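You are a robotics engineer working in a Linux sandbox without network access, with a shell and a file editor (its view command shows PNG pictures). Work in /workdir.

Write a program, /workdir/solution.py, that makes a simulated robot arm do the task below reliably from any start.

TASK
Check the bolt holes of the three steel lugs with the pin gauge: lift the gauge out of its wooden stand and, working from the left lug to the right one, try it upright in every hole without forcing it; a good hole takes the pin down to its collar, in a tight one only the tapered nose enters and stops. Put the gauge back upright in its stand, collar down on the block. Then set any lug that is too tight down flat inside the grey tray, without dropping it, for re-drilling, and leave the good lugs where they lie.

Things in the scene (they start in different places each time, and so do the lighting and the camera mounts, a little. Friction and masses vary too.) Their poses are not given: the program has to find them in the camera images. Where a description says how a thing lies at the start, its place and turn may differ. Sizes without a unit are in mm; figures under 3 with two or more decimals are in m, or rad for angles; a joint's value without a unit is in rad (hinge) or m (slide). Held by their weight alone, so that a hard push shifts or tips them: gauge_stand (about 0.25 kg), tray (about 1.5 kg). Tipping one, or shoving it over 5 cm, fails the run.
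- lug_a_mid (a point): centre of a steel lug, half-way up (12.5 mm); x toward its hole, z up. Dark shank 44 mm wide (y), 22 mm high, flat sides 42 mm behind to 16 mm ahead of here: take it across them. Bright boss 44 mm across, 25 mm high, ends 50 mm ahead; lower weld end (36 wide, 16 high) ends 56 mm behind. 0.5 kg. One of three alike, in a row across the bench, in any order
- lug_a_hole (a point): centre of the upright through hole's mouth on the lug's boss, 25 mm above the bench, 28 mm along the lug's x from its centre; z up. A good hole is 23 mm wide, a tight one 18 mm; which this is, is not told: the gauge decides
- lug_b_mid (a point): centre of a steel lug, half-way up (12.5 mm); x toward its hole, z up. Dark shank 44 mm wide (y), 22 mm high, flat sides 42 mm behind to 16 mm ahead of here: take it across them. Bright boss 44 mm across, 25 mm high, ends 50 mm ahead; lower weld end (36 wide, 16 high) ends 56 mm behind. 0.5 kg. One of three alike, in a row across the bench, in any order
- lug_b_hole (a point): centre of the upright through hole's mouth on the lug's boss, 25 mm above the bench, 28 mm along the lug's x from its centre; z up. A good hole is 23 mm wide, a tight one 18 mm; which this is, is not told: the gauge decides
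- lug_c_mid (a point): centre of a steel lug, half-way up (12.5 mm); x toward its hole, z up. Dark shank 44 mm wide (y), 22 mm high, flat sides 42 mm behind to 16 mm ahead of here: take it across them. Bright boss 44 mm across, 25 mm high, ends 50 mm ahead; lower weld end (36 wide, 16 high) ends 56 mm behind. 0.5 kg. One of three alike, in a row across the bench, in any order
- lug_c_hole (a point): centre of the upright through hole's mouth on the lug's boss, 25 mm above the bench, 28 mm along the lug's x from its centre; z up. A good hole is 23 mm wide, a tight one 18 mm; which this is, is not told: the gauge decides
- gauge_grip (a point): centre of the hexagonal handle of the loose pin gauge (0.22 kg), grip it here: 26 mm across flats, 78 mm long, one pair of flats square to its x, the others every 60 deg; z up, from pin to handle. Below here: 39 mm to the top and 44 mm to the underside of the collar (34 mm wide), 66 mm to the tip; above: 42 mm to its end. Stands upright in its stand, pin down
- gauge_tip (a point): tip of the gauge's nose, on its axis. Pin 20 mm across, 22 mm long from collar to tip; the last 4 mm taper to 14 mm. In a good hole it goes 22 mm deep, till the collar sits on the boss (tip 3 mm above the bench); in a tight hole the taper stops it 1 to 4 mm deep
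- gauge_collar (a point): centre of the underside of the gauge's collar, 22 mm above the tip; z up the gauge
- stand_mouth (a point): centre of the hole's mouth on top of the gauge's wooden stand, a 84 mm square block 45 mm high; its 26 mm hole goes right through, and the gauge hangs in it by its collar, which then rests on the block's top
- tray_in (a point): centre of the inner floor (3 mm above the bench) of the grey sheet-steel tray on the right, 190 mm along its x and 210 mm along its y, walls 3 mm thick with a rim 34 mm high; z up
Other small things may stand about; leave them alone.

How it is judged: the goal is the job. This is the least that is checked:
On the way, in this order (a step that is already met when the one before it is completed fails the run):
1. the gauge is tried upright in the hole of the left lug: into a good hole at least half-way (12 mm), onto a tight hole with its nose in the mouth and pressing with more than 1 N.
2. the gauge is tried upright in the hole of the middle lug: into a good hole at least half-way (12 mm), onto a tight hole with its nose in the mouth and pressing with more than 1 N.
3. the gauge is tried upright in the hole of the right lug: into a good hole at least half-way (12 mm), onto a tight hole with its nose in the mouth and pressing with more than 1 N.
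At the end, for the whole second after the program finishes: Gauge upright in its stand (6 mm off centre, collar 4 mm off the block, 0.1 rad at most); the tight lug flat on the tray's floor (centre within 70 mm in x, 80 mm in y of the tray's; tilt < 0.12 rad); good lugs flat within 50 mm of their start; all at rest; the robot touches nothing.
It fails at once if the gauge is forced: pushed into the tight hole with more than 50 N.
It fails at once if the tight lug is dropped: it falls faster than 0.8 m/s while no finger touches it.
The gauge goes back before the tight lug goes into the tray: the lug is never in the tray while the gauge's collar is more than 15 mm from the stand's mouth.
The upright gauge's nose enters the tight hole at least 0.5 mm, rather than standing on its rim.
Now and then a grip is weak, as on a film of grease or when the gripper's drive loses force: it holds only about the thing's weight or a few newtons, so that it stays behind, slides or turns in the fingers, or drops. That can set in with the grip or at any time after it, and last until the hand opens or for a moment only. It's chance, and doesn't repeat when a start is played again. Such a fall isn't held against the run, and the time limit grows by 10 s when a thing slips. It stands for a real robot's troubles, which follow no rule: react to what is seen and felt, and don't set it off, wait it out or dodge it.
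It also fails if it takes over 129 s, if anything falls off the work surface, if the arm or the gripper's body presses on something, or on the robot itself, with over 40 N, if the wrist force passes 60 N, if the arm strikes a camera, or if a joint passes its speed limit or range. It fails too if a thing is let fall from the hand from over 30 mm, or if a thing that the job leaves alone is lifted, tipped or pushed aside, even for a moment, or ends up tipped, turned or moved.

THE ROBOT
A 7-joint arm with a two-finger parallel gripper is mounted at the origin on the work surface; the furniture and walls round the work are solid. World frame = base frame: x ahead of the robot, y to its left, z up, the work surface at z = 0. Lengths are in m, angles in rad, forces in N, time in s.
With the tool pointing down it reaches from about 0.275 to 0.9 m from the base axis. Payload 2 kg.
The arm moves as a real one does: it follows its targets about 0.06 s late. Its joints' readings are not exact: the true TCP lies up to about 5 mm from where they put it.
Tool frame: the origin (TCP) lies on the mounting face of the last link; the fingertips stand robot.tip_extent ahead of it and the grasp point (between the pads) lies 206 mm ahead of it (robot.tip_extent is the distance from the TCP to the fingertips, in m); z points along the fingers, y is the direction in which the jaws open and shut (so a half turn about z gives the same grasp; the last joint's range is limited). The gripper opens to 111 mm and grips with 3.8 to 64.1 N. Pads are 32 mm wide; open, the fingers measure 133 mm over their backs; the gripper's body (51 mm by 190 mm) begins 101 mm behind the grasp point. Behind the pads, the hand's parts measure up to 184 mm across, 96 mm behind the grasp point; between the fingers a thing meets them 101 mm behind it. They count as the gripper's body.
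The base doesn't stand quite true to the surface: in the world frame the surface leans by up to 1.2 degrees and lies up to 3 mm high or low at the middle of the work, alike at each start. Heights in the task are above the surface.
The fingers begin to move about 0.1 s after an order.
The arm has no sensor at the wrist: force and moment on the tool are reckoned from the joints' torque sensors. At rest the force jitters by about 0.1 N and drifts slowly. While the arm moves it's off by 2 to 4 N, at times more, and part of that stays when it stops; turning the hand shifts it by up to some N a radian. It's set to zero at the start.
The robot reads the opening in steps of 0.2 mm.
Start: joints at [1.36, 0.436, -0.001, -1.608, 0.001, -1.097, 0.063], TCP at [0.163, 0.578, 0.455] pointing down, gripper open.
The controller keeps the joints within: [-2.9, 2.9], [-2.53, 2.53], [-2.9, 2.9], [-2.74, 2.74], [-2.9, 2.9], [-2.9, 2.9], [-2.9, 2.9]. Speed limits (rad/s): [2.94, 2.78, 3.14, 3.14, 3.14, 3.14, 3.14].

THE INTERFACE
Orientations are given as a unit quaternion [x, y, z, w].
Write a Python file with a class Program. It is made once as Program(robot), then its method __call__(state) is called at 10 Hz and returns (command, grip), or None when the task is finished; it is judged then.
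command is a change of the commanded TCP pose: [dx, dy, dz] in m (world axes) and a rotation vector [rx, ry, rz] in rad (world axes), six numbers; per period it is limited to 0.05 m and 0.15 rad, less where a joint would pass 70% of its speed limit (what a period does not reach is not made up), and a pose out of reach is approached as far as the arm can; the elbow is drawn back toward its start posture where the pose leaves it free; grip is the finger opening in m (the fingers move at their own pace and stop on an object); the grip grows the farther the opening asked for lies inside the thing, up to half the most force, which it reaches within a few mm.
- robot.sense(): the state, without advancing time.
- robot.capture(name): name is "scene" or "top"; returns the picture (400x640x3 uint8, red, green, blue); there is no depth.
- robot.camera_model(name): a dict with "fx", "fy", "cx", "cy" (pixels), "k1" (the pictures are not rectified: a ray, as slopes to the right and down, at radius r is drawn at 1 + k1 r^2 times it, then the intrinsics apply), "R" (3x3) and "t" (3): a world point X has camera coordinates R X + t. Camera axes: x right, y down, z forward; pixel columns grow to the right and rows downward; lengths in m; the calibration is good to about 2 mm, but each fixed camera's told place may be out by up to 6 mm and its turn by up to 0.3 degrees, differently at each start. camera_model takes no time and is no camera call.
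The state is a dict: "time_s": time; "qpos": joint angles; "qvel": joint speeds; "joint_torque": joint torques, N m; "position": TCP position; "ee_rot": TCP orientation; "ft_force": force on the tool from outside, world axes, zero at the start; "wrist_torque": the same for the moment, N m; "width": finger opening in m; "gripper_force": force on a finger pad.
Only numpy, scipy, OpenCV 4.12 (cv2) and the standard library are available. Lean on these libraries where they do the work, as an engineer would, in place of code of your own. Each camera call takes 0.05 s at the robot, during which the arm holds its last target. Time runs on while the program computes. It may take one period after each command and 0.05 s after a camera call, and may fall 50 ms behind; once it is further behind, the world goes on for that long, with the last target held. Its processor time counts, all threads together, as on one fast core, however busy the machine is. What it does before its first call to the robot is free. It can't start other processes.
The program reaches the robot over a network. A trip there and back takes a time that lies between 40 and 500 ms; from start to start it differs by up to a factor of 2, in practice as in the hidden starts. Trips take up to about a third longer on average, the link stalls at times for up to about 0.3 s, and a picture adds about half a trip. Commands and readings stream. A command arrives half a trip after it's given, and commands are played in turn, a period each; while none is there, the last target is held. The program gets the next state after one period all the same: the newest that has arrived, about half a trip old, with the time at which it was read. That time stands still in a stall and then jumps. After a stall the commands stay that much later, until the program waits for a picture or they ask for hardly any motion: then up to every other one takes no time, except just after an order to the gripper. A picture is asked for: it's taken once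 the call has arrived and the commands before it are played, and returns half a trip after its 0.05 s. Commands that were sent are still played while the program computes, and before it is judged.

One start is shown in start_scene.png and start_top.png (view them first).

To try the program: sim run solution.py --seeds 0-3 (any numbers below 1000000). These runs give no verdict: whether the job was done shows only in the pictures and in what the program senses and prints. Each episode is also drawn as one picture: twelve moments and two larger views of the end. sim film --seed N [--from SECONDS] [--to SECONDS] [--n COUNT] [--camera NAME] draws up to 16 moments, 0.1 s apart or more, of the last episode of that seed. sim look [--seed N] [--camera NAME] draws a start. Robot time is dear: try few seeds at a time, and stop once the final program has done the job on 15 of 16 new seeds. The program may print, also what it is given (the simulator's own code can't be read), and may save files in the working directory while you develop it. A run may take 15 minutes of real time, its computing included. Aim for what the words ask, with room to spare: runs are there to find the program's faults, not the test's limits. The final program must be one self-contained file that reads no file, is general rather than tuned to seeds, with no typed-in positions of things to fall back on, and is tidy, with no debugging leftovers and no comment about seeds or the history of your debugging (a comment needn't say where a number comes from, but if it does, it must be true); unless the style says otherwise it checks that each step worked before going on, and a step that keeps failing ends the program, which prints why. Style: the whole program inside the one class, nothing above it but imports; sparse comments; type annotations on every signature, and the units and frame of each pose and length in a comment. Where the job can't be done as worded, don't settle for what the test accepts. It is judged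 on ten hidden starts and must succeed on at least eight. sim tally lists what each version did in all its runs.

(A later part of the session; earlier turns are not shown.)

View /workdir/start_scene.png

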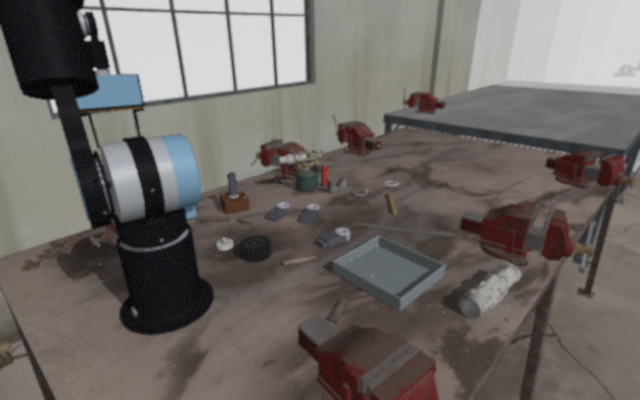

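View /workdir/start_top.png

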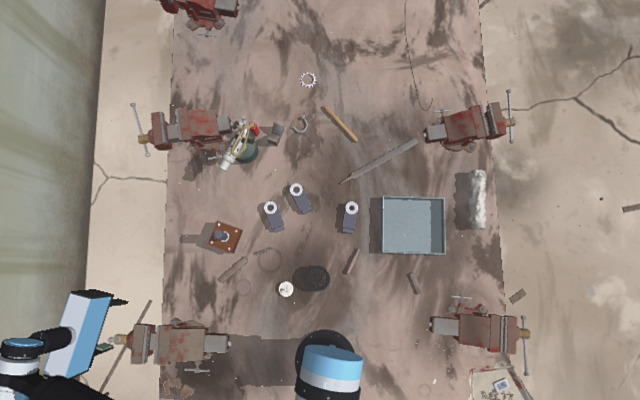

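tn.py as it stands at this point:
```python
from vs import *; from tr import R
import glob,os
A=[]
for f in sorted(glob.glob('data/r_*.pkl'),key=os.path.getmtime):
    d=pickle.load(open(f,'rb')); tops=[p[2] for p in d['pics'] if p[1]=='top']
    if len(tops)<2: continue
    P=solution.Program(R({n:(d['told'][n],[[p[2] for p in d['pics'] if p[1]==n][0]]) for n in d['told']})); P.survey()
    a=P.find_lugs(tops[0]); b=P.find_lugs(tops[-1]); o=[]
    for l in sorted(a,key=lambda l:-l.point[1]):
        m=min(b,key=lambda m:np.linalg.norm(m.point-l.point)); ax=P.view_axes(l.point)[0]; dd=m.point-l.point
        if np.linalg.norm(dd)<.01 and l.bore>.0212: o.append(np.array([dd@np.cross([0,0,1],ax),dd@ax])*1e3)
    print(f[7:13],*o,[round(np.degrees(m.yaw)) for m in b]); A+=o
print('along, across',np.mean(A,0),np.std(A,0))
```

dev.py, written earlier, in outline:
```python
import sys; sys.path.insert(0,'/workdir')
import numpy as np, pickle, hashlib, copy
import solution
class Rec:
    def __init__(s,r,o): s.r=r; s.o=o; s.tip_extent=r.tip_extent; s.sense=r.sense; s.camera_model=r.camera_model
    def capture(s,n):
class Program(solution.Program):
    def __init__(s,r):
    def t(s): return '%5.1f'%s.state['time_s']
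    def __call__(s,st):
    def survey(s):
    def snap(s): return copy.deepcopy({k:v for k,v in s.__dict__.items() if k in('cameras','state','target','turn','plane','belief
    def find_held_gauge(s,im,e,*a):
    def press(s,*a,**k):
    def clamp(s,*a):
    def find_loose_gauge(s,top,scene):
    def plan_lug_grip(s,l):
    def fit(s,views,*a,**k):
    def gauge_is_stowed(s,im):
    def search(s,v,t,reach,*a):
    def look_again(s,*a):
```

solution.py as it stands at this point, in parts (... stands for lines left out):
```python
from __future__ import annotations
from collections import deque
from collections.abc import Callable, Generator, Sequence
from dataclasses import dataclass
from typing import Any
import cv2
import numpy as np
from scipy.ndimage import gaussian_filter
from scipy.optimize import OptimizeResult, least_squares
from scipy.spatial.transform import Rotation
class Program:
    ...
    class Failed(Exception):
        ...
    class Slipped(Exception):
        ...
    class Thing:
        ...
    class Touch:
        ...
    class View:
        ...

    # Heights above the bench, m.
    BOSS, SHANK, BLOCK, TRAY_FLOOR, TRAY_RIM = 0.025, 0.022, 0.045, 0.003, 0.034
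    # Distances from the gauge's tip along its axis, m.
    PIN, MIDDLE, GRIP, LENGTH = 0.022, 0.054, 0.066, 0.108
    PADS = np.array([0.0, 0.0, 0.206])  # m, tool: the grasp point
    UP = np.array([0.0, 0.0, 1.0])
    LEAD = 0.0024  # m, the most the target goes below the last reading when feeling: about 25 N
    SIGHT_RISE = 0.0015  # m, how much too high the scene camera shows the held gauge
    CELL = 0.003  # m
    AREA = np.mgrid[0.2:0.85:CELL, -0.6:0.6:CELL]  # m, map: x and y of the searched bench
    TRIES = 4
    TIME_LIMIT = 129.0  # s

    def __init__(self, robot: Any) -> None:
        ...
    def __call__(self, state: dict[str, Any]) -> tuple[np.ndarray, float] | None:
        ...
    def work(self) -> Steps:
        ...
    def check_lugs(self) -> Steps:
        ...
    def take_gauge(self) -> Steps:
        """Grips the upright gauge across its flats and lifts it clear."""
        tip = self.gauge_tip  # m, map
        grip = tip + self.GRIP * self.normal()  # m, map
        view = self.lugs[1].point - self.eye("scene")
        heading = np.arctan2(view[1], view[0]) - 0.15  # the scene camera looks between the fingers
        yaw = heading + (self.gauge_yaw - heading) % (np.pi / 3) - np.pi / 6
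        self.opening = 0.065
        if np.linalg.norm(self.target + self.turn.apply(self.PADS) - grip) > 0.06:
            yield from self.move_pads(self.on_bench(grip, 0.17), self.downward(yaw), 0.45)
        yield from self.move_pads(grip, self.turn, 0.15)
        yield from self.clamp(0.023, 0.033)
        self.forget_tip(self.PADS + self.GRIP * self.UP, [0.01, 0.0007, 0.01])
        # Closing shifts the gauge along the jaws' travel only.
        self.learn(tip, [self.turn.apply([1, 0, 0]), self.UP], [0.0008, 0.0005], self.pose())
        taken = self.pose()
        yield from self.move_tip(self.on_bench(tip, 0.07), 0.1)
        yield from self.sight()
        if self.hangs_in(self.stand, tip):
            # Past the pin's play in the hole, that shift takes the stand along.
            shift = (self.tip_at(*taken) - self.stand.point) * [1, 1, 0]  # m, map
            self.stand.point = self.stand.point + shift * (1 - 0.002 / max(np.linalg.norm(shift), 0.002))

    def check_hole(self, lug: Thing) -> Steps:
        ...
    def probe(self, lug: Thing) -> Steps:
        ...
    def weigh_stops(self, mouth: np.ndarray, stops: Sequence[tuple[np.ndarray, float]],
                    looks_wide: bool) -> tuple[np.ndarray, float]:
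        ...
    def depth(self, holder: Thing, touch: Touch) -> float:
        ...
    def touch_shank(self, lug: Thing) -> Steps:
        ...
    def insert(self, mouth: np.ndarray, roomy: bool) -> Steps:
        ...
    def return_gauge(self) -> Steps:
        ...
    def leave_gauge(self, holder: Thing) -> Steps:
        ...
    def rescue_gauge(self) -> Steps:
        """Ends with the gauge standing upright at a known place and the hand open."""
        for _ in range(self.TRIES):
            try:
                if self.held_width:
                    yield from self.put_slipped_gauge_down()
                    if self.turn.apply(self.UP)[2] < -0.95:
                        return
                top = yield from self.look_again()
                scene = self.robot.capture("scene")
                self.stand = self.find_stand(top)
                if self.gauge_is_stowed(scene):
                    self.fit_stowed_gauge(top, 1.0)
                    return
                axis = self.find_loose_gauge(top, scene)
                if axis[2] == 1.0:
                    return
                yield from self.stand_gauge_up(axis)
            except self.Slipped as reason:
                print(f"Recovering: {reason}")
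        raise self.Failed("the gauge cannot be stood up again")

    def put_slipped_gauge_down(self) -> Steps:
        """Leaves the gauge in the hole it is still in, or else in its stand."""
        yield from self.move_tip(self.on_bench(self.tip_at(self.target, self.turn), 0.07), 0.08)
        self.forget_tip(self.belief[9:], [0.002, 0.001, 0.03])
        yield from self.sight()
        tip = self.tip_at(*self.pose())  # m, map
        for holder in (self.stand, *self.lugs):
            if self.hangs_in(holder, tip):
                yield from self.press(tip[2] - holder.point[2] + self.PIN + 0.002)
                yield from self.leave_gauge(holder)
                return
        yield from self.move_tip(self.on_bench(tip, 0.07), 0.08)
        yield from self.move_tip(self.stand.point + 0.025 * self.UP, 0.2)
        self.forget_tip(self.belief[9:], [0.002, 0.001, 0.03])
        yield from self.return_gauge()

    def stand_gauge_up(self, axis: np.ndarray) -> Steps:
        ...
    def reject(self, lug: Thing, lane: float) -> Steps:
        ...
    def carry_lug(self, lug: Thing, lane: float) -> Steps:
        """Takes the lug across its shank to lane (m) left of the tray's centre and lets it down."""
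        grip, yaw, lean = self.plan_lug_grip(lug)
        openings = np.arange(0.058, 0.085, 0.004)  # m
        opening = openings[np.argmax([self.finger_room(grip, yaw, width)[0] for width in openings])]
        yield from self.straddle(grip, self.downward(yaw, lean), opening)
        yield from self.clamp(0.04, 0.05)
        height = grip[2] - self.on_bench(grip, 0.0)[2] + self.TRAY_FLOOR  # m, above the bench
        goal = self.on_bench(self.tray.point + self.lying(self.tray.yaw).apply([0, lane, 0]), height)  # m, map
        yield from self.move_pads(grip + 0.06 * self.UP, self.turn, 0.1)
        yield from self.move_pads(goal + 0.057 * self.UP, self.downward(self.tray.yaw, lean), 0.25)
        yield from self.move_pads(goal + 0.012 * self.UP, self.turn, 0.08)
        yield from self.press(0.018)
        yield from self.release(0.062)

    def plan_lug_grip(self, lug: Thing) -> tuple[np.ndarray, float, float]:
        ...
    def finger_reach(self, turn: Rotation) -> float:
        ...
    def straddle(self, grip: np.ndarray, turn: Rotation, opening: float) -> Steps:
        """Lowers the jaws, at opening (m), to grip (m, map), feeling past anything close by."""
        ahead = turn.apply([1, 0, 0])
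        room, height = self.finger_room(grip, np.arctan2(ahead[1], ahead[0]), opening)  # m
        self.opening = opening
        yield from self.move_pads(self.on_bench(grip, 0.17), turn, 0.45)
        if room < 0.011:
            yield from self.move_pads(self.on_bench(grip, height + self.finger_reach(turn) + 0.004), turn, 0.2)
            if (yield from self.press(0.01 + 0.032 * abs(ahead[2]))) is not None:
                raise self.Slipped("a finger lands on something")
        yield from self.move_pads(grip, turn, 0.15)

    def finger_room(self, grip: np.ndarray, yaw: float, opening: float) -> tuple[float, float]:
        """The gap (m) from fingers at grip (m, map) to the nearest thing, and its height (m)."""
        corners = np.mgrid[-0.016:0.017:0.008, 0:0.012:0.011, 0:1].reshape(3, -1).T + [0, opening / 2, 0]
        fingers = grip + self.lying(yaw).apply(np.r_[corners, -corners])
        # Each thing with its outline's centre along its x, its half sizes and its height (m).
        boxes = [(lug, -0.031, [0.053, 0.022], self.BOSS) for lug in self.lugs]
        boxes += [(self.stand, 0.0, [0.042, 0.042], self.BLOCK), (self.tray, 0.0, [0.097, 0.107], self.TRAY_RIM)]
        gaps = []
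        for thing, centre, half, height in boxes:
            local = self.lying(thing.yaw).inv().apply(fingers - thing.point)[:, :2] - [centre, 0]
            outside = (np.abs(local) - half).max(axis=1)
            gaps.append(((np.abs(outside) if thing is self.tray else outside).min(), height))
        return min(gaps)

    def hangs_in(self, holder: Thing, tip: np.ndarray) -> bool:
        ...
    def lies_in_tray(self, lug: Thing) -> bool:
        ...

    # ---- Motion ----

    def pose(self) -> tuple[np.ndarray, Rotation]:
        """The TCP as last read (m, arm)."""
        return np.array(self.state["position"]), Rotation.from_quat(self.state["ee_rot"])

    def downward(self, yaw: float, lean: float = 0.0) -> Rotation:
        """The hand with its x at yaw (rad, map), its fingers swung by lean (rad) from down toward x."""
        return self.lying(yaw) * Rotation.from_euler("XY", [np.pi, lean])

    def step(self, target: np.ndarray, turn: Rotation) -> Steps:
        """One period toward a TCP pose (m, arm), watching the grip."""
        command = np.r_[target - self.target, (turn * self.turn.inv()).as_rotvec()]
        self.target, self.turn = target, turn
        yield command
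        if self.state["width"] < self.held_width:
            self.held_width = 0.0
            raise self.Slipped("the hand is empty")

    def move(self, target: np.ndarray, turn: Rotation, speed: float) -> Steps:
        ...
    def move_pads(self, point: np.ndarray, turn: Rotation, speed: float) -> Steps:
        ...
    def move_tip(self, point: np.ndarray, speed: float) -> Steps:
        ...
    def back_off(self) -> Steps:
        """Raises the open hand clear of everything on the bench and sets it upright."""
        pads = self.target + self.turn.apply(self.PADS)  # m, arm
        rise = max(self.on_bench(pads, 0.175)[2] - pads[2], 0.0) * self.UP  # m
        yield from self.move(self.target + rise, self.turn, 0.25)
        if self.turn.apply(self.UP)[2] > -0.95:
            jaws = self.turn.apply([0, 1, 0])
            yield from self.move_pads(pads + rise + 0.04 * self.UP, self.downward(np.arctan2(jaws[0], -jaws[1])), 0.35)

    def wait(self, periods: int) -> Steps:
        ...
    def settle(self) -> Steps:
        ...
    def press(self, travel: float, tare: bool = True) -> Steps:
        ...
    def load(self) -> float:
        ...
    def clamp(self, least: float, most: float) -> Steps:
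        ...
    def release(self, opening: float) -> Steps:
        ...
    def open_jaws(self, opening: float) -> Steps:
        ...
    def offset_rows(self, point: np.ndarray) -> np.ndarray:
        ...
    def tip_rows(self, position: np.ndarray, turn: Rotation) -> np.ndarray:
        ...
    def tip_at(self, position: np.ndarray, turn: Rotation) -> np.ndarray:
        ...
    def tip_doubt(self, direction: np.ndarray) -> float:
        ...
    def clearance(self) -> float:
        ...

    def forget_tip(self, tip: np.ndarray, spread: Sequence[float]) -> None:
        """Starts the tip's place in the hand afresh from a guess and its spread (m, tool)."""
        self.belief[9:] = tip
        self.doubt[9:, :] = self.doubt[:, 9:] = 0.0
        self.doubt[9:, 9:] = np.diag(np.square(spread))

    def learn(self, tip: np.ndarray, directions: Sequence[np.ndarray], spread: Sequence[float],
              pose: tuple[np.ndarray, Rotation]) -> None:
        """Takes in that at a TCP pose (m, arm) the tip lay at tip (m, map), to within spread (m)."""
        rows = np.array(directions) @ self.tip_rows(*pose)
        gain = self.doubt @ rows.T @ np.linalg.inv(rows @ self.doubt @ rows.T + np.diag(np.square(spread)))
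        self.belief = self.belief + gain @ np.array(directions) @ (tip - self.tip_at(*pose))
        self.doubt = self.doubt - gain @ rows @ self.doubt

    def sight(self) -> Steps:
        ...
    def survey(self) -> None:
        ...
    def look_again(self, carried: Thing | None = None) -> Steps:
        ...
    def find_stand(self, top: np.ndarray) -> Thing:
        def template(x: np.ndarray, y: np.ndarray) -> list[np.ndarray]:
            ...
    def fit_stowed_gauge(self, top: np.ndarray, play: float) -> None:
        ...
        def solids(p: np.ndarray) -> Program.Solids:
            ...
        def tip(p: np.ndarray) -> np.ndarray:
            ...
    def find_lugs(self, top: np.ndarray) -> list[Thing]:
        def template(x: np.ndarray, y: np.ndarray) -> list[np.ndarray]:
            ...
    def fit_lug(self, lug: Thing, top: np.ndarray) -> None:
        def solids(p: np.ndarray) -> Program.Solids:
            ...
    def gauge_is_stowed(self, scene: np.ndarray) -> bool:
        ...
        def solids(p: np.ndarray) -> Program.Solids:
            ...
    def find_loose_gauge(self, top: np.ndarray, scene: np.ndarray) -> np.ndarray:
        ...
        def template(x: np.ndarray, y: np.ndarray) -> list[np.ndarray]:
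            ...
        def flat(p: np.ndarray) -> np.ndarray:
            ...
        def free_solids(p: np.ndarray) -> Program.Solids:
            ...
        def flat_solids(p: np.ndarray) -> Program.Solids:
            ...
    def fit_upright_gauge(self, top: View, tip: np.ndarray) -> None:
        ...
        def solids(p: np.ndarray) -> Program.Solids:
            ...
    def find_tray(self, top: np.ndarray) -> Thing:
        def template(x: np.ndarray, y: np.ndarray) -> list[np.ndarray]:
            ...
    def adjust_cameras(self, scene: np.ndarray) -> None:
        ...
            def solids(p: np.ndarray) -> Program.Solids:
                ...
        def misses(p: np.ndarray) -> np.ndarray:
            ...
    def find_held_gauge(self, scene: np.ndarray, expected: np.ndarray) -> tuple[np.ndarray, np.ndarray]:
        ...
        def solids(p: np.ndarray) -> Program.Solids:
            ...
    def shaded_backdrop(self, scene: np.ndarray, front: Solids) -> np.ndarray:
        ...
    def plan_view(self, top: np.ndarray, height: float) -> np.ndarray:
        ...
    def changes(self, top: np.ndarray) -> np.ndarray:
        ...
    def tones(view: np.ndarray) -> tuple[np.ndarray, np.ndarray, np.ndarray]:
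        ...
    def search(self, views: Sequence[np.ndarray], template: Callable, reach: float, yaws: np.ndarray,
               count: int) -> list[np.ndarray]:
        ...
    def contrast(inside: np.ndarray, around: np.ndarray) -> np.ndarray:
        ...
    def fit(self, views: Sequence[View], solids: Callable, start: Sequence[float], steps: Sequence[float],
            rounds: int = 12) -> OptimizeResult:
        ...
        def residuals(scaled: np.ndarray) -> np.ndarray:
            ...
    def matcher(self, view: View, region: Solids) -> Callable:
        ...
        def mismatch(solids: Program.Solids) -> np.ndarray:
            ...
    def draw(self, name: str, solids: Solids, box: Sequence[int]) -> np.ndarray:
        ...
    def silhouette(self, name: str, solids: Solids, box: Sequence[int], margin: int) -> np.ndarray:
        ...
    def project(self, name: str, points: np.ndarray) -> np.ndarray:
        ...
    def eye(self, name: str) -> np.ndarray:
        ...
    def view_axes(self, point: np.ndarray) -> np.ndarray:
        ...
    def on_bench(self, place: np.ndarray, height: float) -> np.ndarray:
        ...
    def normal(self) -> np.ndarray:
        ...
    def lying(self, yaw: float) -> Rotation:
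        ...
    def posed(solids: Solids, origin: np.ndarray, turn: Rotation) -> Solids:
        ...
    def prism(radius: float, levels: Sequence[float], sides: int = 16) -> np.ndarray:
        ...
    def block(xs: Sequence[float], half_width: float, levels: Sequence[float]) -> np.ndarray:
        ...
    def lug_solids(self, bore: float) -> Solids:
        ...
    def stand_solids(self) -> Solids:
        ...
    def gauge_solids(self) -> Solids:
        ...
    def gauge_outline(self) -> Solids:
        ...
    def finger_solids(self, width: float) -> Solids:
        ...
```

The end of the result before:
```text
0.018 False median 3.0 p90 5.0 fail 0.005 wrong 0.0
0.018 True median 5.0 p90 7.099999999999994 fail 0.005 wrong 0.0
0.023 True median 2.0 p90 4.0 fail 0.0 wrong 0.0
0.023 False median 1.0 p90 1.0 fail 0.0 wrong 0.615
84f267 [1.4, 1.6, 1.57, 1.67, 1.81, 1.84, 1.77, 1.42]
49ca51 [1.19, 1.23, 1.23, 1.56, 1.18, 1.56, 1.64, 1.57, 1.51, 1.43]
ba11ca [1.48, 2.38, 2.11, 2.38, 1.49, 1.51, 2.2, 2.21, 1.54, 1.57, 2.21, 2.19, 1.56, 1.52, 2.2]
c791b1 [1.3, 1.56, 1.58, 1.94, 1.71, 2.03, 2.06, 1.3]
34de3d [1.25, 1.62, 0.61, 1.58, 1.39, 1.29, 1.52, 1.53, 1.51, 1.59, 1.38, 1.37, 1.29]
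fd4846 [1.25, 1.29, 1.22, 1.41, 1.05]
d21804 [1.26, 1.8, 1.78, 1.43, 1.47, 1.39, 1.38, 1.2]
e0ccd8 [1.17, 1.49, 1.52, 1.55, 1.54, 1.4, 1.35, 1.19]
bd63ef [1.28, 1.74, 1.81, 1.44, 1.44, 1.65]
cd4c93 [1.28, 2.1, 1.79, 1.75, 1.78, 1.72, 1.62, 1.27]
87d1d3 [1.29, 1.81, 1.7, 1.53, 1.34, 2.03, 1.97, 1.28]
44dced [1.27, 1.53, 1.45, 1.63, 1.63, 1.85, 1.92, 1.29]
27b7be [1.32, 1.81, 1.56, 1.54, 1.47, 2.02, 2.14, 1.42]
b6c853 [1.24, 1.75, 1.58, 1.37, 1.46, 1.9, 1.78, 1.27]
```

```bash
cd /workdir; for s in 8 10 11; do sim run dev.py --seeds $s | grep -v -e drawn | cut -c1-130; done; python3 tn.py | tail -4
```

```text
seed 8: ran (71.13 s, 2.05 s of it while the program computed)
  peaks (forces smoothed over 0.04 s; joint_speed as a share of its limit): {'wrist_N': 28.89, 'joint_speed': 0.3}
  printed:
    id bd63ef
      0.0 lug scores [80.5 75.6 71.3]
    plane [ 0.3 -1.7  8.7] stand [468.5 383.2  47.7] bores [24.  23.4 18.3]
      5.9 clamp 27.0 32.0
      7.6 sight miss [ 1.8 -1.1] sd [0.8 1.6] doubt [3.9 0.7]
      9.7 sight miss [-0.9  1.7] sd [0.6 1.2] doubt [1.1 1. ]
     15.7 contact tip z 2.7  b [-0.5  0.7 -0. ] h [  0.    0.  271.8] lat [4.7 2. ]
     17.5 sight miss [-0.3  0.7] sd [0.6 1.2] doubt [0.5 0.4]
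    Lug 1 from the left is good
     19.3 sight miss [-1.2  1.4] sd [0.6 1.2] doubt [0.7 0.7]
     24.9 contact tip z 2.4  b [-0.1  0.1 -0.1] h [  0.4   0.  271.4] lat [3.3 3.6]
     26.7 sight miss [-0.4  0.5] sd [0.6 1.2] doubt [0.4 0.5]
    Lug 2 from the left is good
     28.8 sight miss [ 0.1 -0.3] sd [0.6 1.2] doubt [0.7 0.8]
     31.7 contact tip z 22.2  b [-0.1  0.  -0.1] h [  0.3   0.  271.1] lat [3.9 2.9]
     35.1 contact tip z 21.0  b [-0.1  0.  -0.1] h [  0.3   0.  271.1] lat [2.1 3.5]
    The gauge stops 2.1 mm deep
     37.5 sight miss [ 0.2 -0.3] sd [0.6 1.2] doubt [0.4 0.5]
    Lug 3 from the left is tight
     41.8 sight miss [-1.6  0.1] sd [0.9 1.5] doubt [0.5 0.4]
     47.1 contact tip z 22.6  b [ 0.  -0.  -0.1] h [  0.1  -0.  270.9] lat [5.4 2.5]
     48.9 confirm [-0.3  0.6] 3.5
    lean 0.0
     48.9 straddle 0.08199999999999999 [18.9 25. ]
     55.1 clamp 44.0 32.0
     62.7 contact tip z -45.1  b [ 0.  -0.  -0.1] h [  0.1  -0.  270.9] lat [3.2 4.4]
     68.7 lug scores [90.9 83.3 76.9]
       lugs moved [  1.2   1.  197.5]
    Done: 1 of 3 lugs set aside
    q range [-0.6 -0.  -0.3 -2.3 -0.2 -1.1 -0.9] [ 1.4  0.7  0.5 -1.6  0.2 -0.5  0.3]
1 run
seed 10: ran (73.79 s, 2.06 s of it while the program computed)
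  peaks (forces smoothed over 0.04 s; joint_speed as a share of its limit): {'wrist_N': 29.76, 'joint_speed': 0.3}
  printed:
    id ba11ca
      0.0 lug scores [73.3 67.8 55.3]
    plane [ 0.6  2.3 19.1] stand [537.  309.6  49.4] bores [25.9 19.9 24.1]
      6.8 clamp 25.8 31.9
      8.6 sight miss [-2.2 -0.4] sd [0.8 1.5] doubt [4.  0.7]
     10.6 sight miss [-0.7 -0.2] sd [0.7 1.2] doubt [1.  0.9]
     17.1 contact tip z 3.6  b [ 1.5 -2.1  0. ] h [ -0.3  -0.1 272.5] lat [3.  1.5]
     18.9 sight miss [-0.   0.3] sd [0.7 1.2] doubt [0.6 0.4]
    Lug 1 from the left is good
     20.4 sight miss [ 1.2 -0.1] sd [0.9 1.3] doubt [0.6 0.6]
     23.8 contact tip z 22.5  b [ 1.3 -1.9  0.1] h [ -0.2  -0.1 273. ] lat [5.5 1.8]
     27.4 contact tip z 21.6  b [ 1.3 -1.9  0.1] h [ -0.2  -0.1 273. ] lat [4.4 2.4]
    The gauge stops 2.3 mm deep
     29.9 sight miss [0.2 1.7] sd [0.8 1.2] doubt [0.5 0.4]
    Lug 2 from the left is tight
     31.6 sight miss [-1.3  0.9] sd [1.3 1.6] doubt [0.8 0.6]
     37.4 contact tip z 2.9  b [ 1.4 -2.   0.1] h [  0.   -0.1 272.8] lat [1.8 1.6]
     39.2 sight miss [-1.2  0.6] sd [1.3 1.6] doubt [0.6 0.5]
    Lug 3 from the left is good
     42.5 sight miss [ 1.8 -0.9] sd [0.8 1.4] doubt [0.6 0.4]
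     48.7 contact tip z 22.4  b [ 1.3 -1.9  0.1] h [  0.1  -0.1 272.8] lat [5.1 2.3]
     50.4 confirm [-1.1  0.2] 6.5
    lean 0.0
     50.4 straddle 0.08199999999999999 [17.4 25. ]
     55.7 clamp 44.0 31.9
     65.1 contact tip z -45.8  b [ 1.3 -1.9  0.1] h [  0.1  -0.1 272.8] lat [3.  5.5]
     71.2 lug scores [81.1 74.2 58.4]
       lugs moved [  0.6 392.2   1.3]
    Done: 1 of 3 lugs set aside
    q range [-0.5  0.  -0.2 -2.3 -0.2 -1.1 -0.8] [ 1.4  0.8  0.5 -1.6  0.1 -0.5  0.2]
1 run
seed 11: ran (78.78 s, 2.07 s of it while the program computed)
  peaks (forces smoothed over 0.04 s; joint_speed as a share of its limit): {'wrist_N': 35.66, 'joint_speed': 0.3}
  printed:
    id 87d1d3
      0.0 lug scores [81.7 74.  73.1]
    plane [-0.6  1.   5.2] stand [437.7 346.3  45.9] bores [23.6 23.2 18.1]
      6.1 clamp 26.4 31.4
      7.9 sight miss [-0.5  4.8] sd [0.9 1.5] doubt [3.4 1. ]
     10.4 sight miss [-1.6  4.1] sd [0.6 1.3] doubt [1.4 1.2]
     17.0 contact tip z 1.9  b [ 0.9 -3.  -0.2] h [  0.7  -0.1 270.6] lat [2.9 1.4]
     18.8 sight miss [0.3 1.6] sd [0.6 1.3] doubt [0.6 0.5]
    Lug 1 from the left is good
     20.6 sight miss [-0.1  0.6] sd [0.9 1.3] doubt [0.5 0.7]
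     26.2 contact tip z 3.6  b [ 0.9 -3.1 -0.4] h [  0.9  -0.1 269.6] lat [2.5 2.7]
     28.0 sight miss [-1.1  1.3] sd [1.  1.3] doubt [0.5 0.5]
    Lug 2 from the left is good
     30.2 sight miss [ 0.  -1.2] sd [0.8 1.3] doubt [0.8 0.8]
     33.1 contact tip z 24.4  b [ 1.  -3.3 -0.4] h [  0.9  -0.1 269.9] lat [3.2 3.4]
     36.5 contact tip z 21.7  b [ 1.  -3.3 -0.4] h [  0.9  -0.1 269.9] lat [4.2 2.3]
    The gauge stops 0.4 mm deep
     39.4 contact tip z 25.3  b [ 0.9 -3.2 -0.4] h [  0.8  -0.1 269.8] lat [1.9 3. ]
    The gauge stops -0.3 mm deep
     42.8 contact tip z 22.8  b [ 0.9 -3.2 -0.4] h [  0.8  -0.1 269.8] lat [3.6 2.6]
    The gauge stops 2.2 mm deep
     44.4 sight miss [ 0.1 -0.6] sd [0.7 1.2] doubt [0.5 0.5]
    Lug 3 from the left is tight
     48.7 sight miss [1.2 2.3] sd [0.9 1.5] doubt [0.6 0.4]
     54.7 contact tip z 23.7  b [ 0.9 -3.2 -0.4] h [  1.   -0.1 269.8] lat [5.2 2.9]
     56.4 confirm [0.7 2.3] 8.8
    lean 0.0
     56.4 straddle 0.07399999999999998 [13.2 34. ]
     62.4 clamp 44.4 31.5
     70.1 contact tip z -43.8  b [ 0.9 -3.2 -0.4] h [  1.   -0.1 269.8] lat [2.9 3.2]
     76.2 lug scores [88.2 82.6 72.7]
       lugs moved [  0.6   0.6 174.8]
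    Done: 1 of 3 lugs set aside
    q range [-0.6  0.  -0.3 -2.3 -0.2 -1.1 -0.7] [ 1.4  0.8  0.5 -1.6  0.2 -0.5  0.4]
1 run
bd63ef [-0.9 -0.8] [-0.9 -0.5] [1, 8, -10]
ba11ca [-0.3  0.3] [ 0.4 -1.3] [8, 0, 3]
87d1d3 [-0.6 -0.2] [-0.2 -0.6] [2, -24, -1]
along, across [-0.3 -0.9] [1.3 1. ]
```

```bash
cd /workdir; python3 - <<'E'
exec(open('ed.py').read())
rep("LEAD = 0.0024","LEAD = 0.0022")
rep('''        if self.turn.apply(self.UP)[2] > -0.95:
            jaws''','''        if self.leans():
            jaws''')
rep("                    if self.turn.apply(self.UP)[2] < -0.95:\n","                    if not self.leans():\n")
rep("    def step(self",'''    def leans(self) -> bool:
        return self.turn.apply(self.UP)[2] > -np.cos(0.1)

    def step(self''')
s=s.replace("self.forget_tip(self.belief[9:], [0.002, 0.001, 0.03])","self.allow_slide()")
rep("    def learn(self",'''    def allow_slide(self) -> None:
        """Widens the doubt for an upright gauge that may have slid along its axis."""
        axis = self.turn.inv().apply(self.UP)  # tool
        self.doubt[9:, 9:] += 0.0012 ** 2 * np.eye(3) + 0.03 ** 2 * np.outer(axis, axis)

    def learn(self''')
rep('''                raise self.Slipped("a finger lands on something")
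''','''                print("A finger lands on something: gripping at this height")
                yield from self.move(self.pose()[0] + 0.002 * self.UP, turn, 0.05)
                return
''')
rep('''        return min(gaps)
''','''        return min(gaps)[0], max((height for gap, height in gaps if gap < self.ELBOW_ROOM), default=0.0)
''')
rep("if room < 0.011:","if height:")
rep("room, height = self.finger_room","_, height = self.finger_room")
rep("self.ELBOW_ROOM","0.011")
rep("to the nearest thing, and its height (m).","to the nearest thing, and the height (m) of any close by.")
rep('''        height = grip[2] - self.on_bench(grip, 0.0)[2] + self.TRAY_FLOOR  # m, above the bench
''','''        # The jaws stop higher than planned if the lug rests on something.
        raised = max(self.pads()[2] - grip[2], 0.0)  # m
        height = grip[2] - self.on_bench(grip, 0.0)[2] + raised + self.TRAY_FLOOR  # m, above the bench
''')
rep("yield from self.move_pads(grip + 0.06 * self.UP, self.turn, 0.1)","yield from self.move(self.target + 0.06 * self.UP, self.turn, 0.1)")
rep("self.press(0.018)","self.press(0.018 + raised)")
rep("    def downward(self",'''    def pads(self) -> np.ndarray:
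        """The commanded grasp point (m, map)."""
        point = self.target + self.turn.apply(self.PADS)
        return point - self.offset_rows(point) @ self.belief[:9]

    def downward(self''')
rep("np.linalg.norm(self.target + self.turn.apply(self.PADS) - grip)","np.linalg.norm(self.pads() - grip)")
rep("pads = self.target + self.turn.apply(self.PADS)  # m, arm","pads = self.pads()  # m, map")
done()
E
cat > inj2.py <<'E'
import sys; sys.path.insert(0,'/workdir')
import dev, numpy as np
from scipy.spatial.transform import Rotation
class Program(dev.Program):
    fired=False
    def clamp(s,a,b):
        yield from super().clamp(a,b)
        if a>.035 and not s.fired:
            s.fired=True; p=s.target.copy(); q=np.r_[s.tray.point[0]+.02,s.tray.point[1]+.115,0]-s.pads()*[1,1,0]
            yield from s.move(p+[0,0,.06],s.turn,.1); t=Rotation.from_rotvec([0,0,1.2])*s.turn
            yield from s.move(p+q+[0,0,.06],t,.25); yield from s.move(p+q+[0,0,.036],t,.1); yield from s.settle()
            s.held_width=0; yield from s.open_jaws(.065); yield from s.wait(3); raise s.Slipped('injected')
E
(sim run inj.py --seeds 14-15; sim run inj2.py --seeds 16; sim run dev.py --seeds 6) | grep -v -e 'sight miss' -e 'lug scores'| cut -c1-150
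```

```text
seed 14: stopped at 38.37 s: the arm or the gripper's body pressed on something with over 40 N (arm wrist1 on vice_left_front_c4) (38.37 s, 1.98 s of 
  peaks (forces smoothed over 0.04 s; joint_speed as a share of its limit): {'wrist_N': 7.94, 'joint_speed': 0.55}
  printed:
    id 200a57
    plane [ 0.2  7.2 12.3] stand [423.5 282.1  46.5] bores [25.5 25.4 19.2]
      6.0 clamp 25.8 18.3
    Recovering: the gauge has moved 42 mm in the hand
     13.8 clamp 25.8 32.0
    inject toward 279
     19.5 gripforce 0.0 w 33.8
    Recovering: injected
       lugs moved [0.1 0.  0.1]
     24.2 confirm [-1.8 16.1] -0.4
     24.2 gauge at [451.4  30.   17.2] [ 15.7 -98.7  -3.9] gain 1.9
     24.2 straddle 0.048 [16.1  0. ]
     32.8 clamp 26.0 31.3
seed 15: ran (123.67 s, 3.19 s of it while the program computed)
  peaks (forces smoothed over 0.04 s; joint_speed as a share of its limit): {'wrist_N': 24.5, 'joint_speed': 0.55}
  printed:
    id e1ba8b
    plane [-0.2  6.9 20.8] stand [514.2 344.6  49.6] bores [23.9 24.4 18.1]
      6.4 clamp 25.8 32.0
    inject toward 235
     13.3 gripforce 0.0 w 30.6
    Recovering: injected
       lugs moved [0.1 0.2 0.1]
     17.9 confirm [-2.4 11.4] -0.4
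     17.9 gauge at [468.2 -10.2  16.7] [-65.  -75.9  -3.9] gain 1.0
     17.9 straddle 0.048 [14.5  0. ]
     26.5 clamp 29.0 31.9
     42.7 contact tip z 26.2  b [ 1.  -0.7 -0.1] h [ 88.2  -0.1 223.6] lat [2.4 3.9]
       lugs moved [0.  0.1 0. ]
     48.1 confirm [ 0.6 -1.9] 3.9
     53.9 clamp 26.0 32.0
     64.6 contact tip z 4.9  b [ 0.5 -0.5 -0.2] h [  0.1   0.2 271.9] lat [2.4 2.6]
    Lug 1 from the left is good
     74.6 contact tip z 3.1  b [ 0.6 -0.9  0.3] h [  0.9   0.1 272.9] lat [2.7 2.5]
    Lug 2 from the left is good
     82.1 contact tip z 23.5  b [ 0.7 -1.4  0.3] h [  1.3   0.1 273. ] lat [4.9 3. ]
     85.2 contact tip z 22.9  b [ 0.7 -1.4  0.3] h [  1.3   0.1 273. ] lat [1.9 3.8]
    The gauge stops 2.3 mm deep
    Lug 3 from the left is tight
     98.2 contact tip z 23.1  b [ 0.7 -1.7  0.5] h [  1.9  -0.  272.9] lat [5.1 1.4]
    100.0 confirm [-0.8  0.1] 4.2
    lean 0.0
    100.0 straddle 0.08199999999999999 [18.8  0. ]
    106.2 clamp 44.0 32.0
    114.8 contact tip z -46.5  b [ 0.7 -1.7  0.5] h [  1.9  -0.  272.9] lat [2.4 3.8]
       lugs moved [  2.2   2.  192.1]
    Done: 1 of 3 lugs set aside
    q range [-0.5  0.1 -0.4 -2.3 -0.8 -1.5 -1.8] [ 1.4  1.2  0.4 -1.5  0.7 -0.3  0.2]
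seed 14 drawn, picture: /workdir/pics/film_44_14.png
seed 15 drawn, picture: /workdir/pics/film_44_15.png
2 run
seed 16: ran (91.64 s, 2.59 s of it while the program computed)
  peaks (forces smoothed over 0.04 s; joint_speed as a share of its limit): {'wrist_N': 33.31, 'joint_speed': 0.42}
  printed:
    id 68a84a
    plane [ 0.3 10.9 15.3] stand [440.  353.1  49.3] bores [24.6 18.8 23.9]
      5.6 clamp 25.8 32.1
     15.8 contact tip z 4.1  b [-0.5  1.6 -0. ] h [ -0.1   0.1 271.9] lat [4.2 1.2]
    Lug 1 from the left is good
     22.6 contact tip z 22.3  b [-0.3  0.7  0.1] h [  0.5   0.  272.4] lat [6.9 2.3]
     25.8 contact tip z 21.9  b [-0.3  0.7  0.1] h [  0.5   0.  272.4] lat [2.2 3.4]
    The gauge stops 2.6 mm deep
    Lug 2 from the left is tight
     34.9 contact tip z 3.3  b [-0.2  0.4  0.1] h [  0.6   0.  272.4] lat [2.2 2.4]
    Lug 3 from the left is good
     46.2 contact tip z 23.0  b [-0.2  0.4  0.1] h [  0.6   0.  272.4] lat [5.  2.2]
     48.0 confirm [0.1 0.1] 4.1
    lean 0.0
     48.0 straddle 0.08199999999999999 [18.9  0. ]
     53.4 clamp 44.0 31.9
    Recovering: injected
       lugs moved [  2.  144.5   1. ]
    lean 0.0
     63.0 straddle 0.058 [ 4.6 34. ]
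     74.3 clamp 46.4 31.2
     83.2 contact tip z -49.6  b [-0.2  0.4  0.1] h [  0.6   0.  272.4] lat [6.5 7.5]
       lugs moved [  0.  176.2   0. ]
    Done: 1 of 3 lugs set aside
    q range [-0.5  0.  -0.3 -2.3 -0.2 -1.1 -1.6] [ 1.4  0.8  0.5 -1.6  0.3 -0.4  0.4]
seed 16 drawn, picture: /workdir/pics/film_45_16.png
1 run
seed 6: ran (72.02 s, 1.99 s of it while the program computed)
  peaks (forces smoothed over 0.04 s; joint_speed as a share of its limit): {'wrist_N': 23.47, 'joint_speed': 0.49}
  printed:
    id d21804
    plane [0.7 5.1 9.8] stand [556.9 275.9  47.3] bores [20.5 24.8 24. ]
      6.1 clamp 25.8 32.0
     12.2 contact tip z 22.5  b [ 1.7 -1.1 -0. ] h [  0.3  -0.1 271.8] lat [4.6 3.6]
     15.7 contact tip z 21.5  b [ 1.7 -1.1 -0. ] h [  0.3  -0.1 271.8] lat [2.  1.9]
    The gauge stops 2.1 mm deep
    Lug 1 from the left is tight
     25.1 contact tip z 2.9  b [ 1.9 -1.4 -0.1] h [  1.   -0.1 271.2] lat [4.5 2.6]
    Lug 2 from the left is good
     34.1 contact tip z 4.3  b [ 2.  -1.5 -0.2] h [  1.4  -0.1 271.1] lat [2.4 2.3]
    Lug 3 from the left is good
     44.1 contact tip z 23.6  b [ 1.9 -1.6 -0.1] h [  1.8  -0.1 271.4] lat [3.1 1.7]
     45.8 confirm [-1.2  3.3] 3.6
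    lean 0.3
     45.8 straddle 0.07399999999999998 [14.9  0. ]
     51.4 clamp 43.8 32.0
     63.0 contact tip z -39.7  b [ 1.9 -1.6 -0.1] h [  1.8  -0.1 271.4] lat [7.4 4.2]
       lugs moved [466.5   1.    0.4]
    Done: 1 of 3 lugs set aside
    q range [-0.8 -0.  -0.5 -2.3 -0.2 -1.1 -1.1] [ 1.4  0.7  0.5 -1.6  0.3 -0.1  0.7]
seed 6 drawn, picture: /workdir/pics/film_46_6.png
1 run
```

View /workdir/pics/film_44_14.png

View /workdir/pics/film_45_16.png

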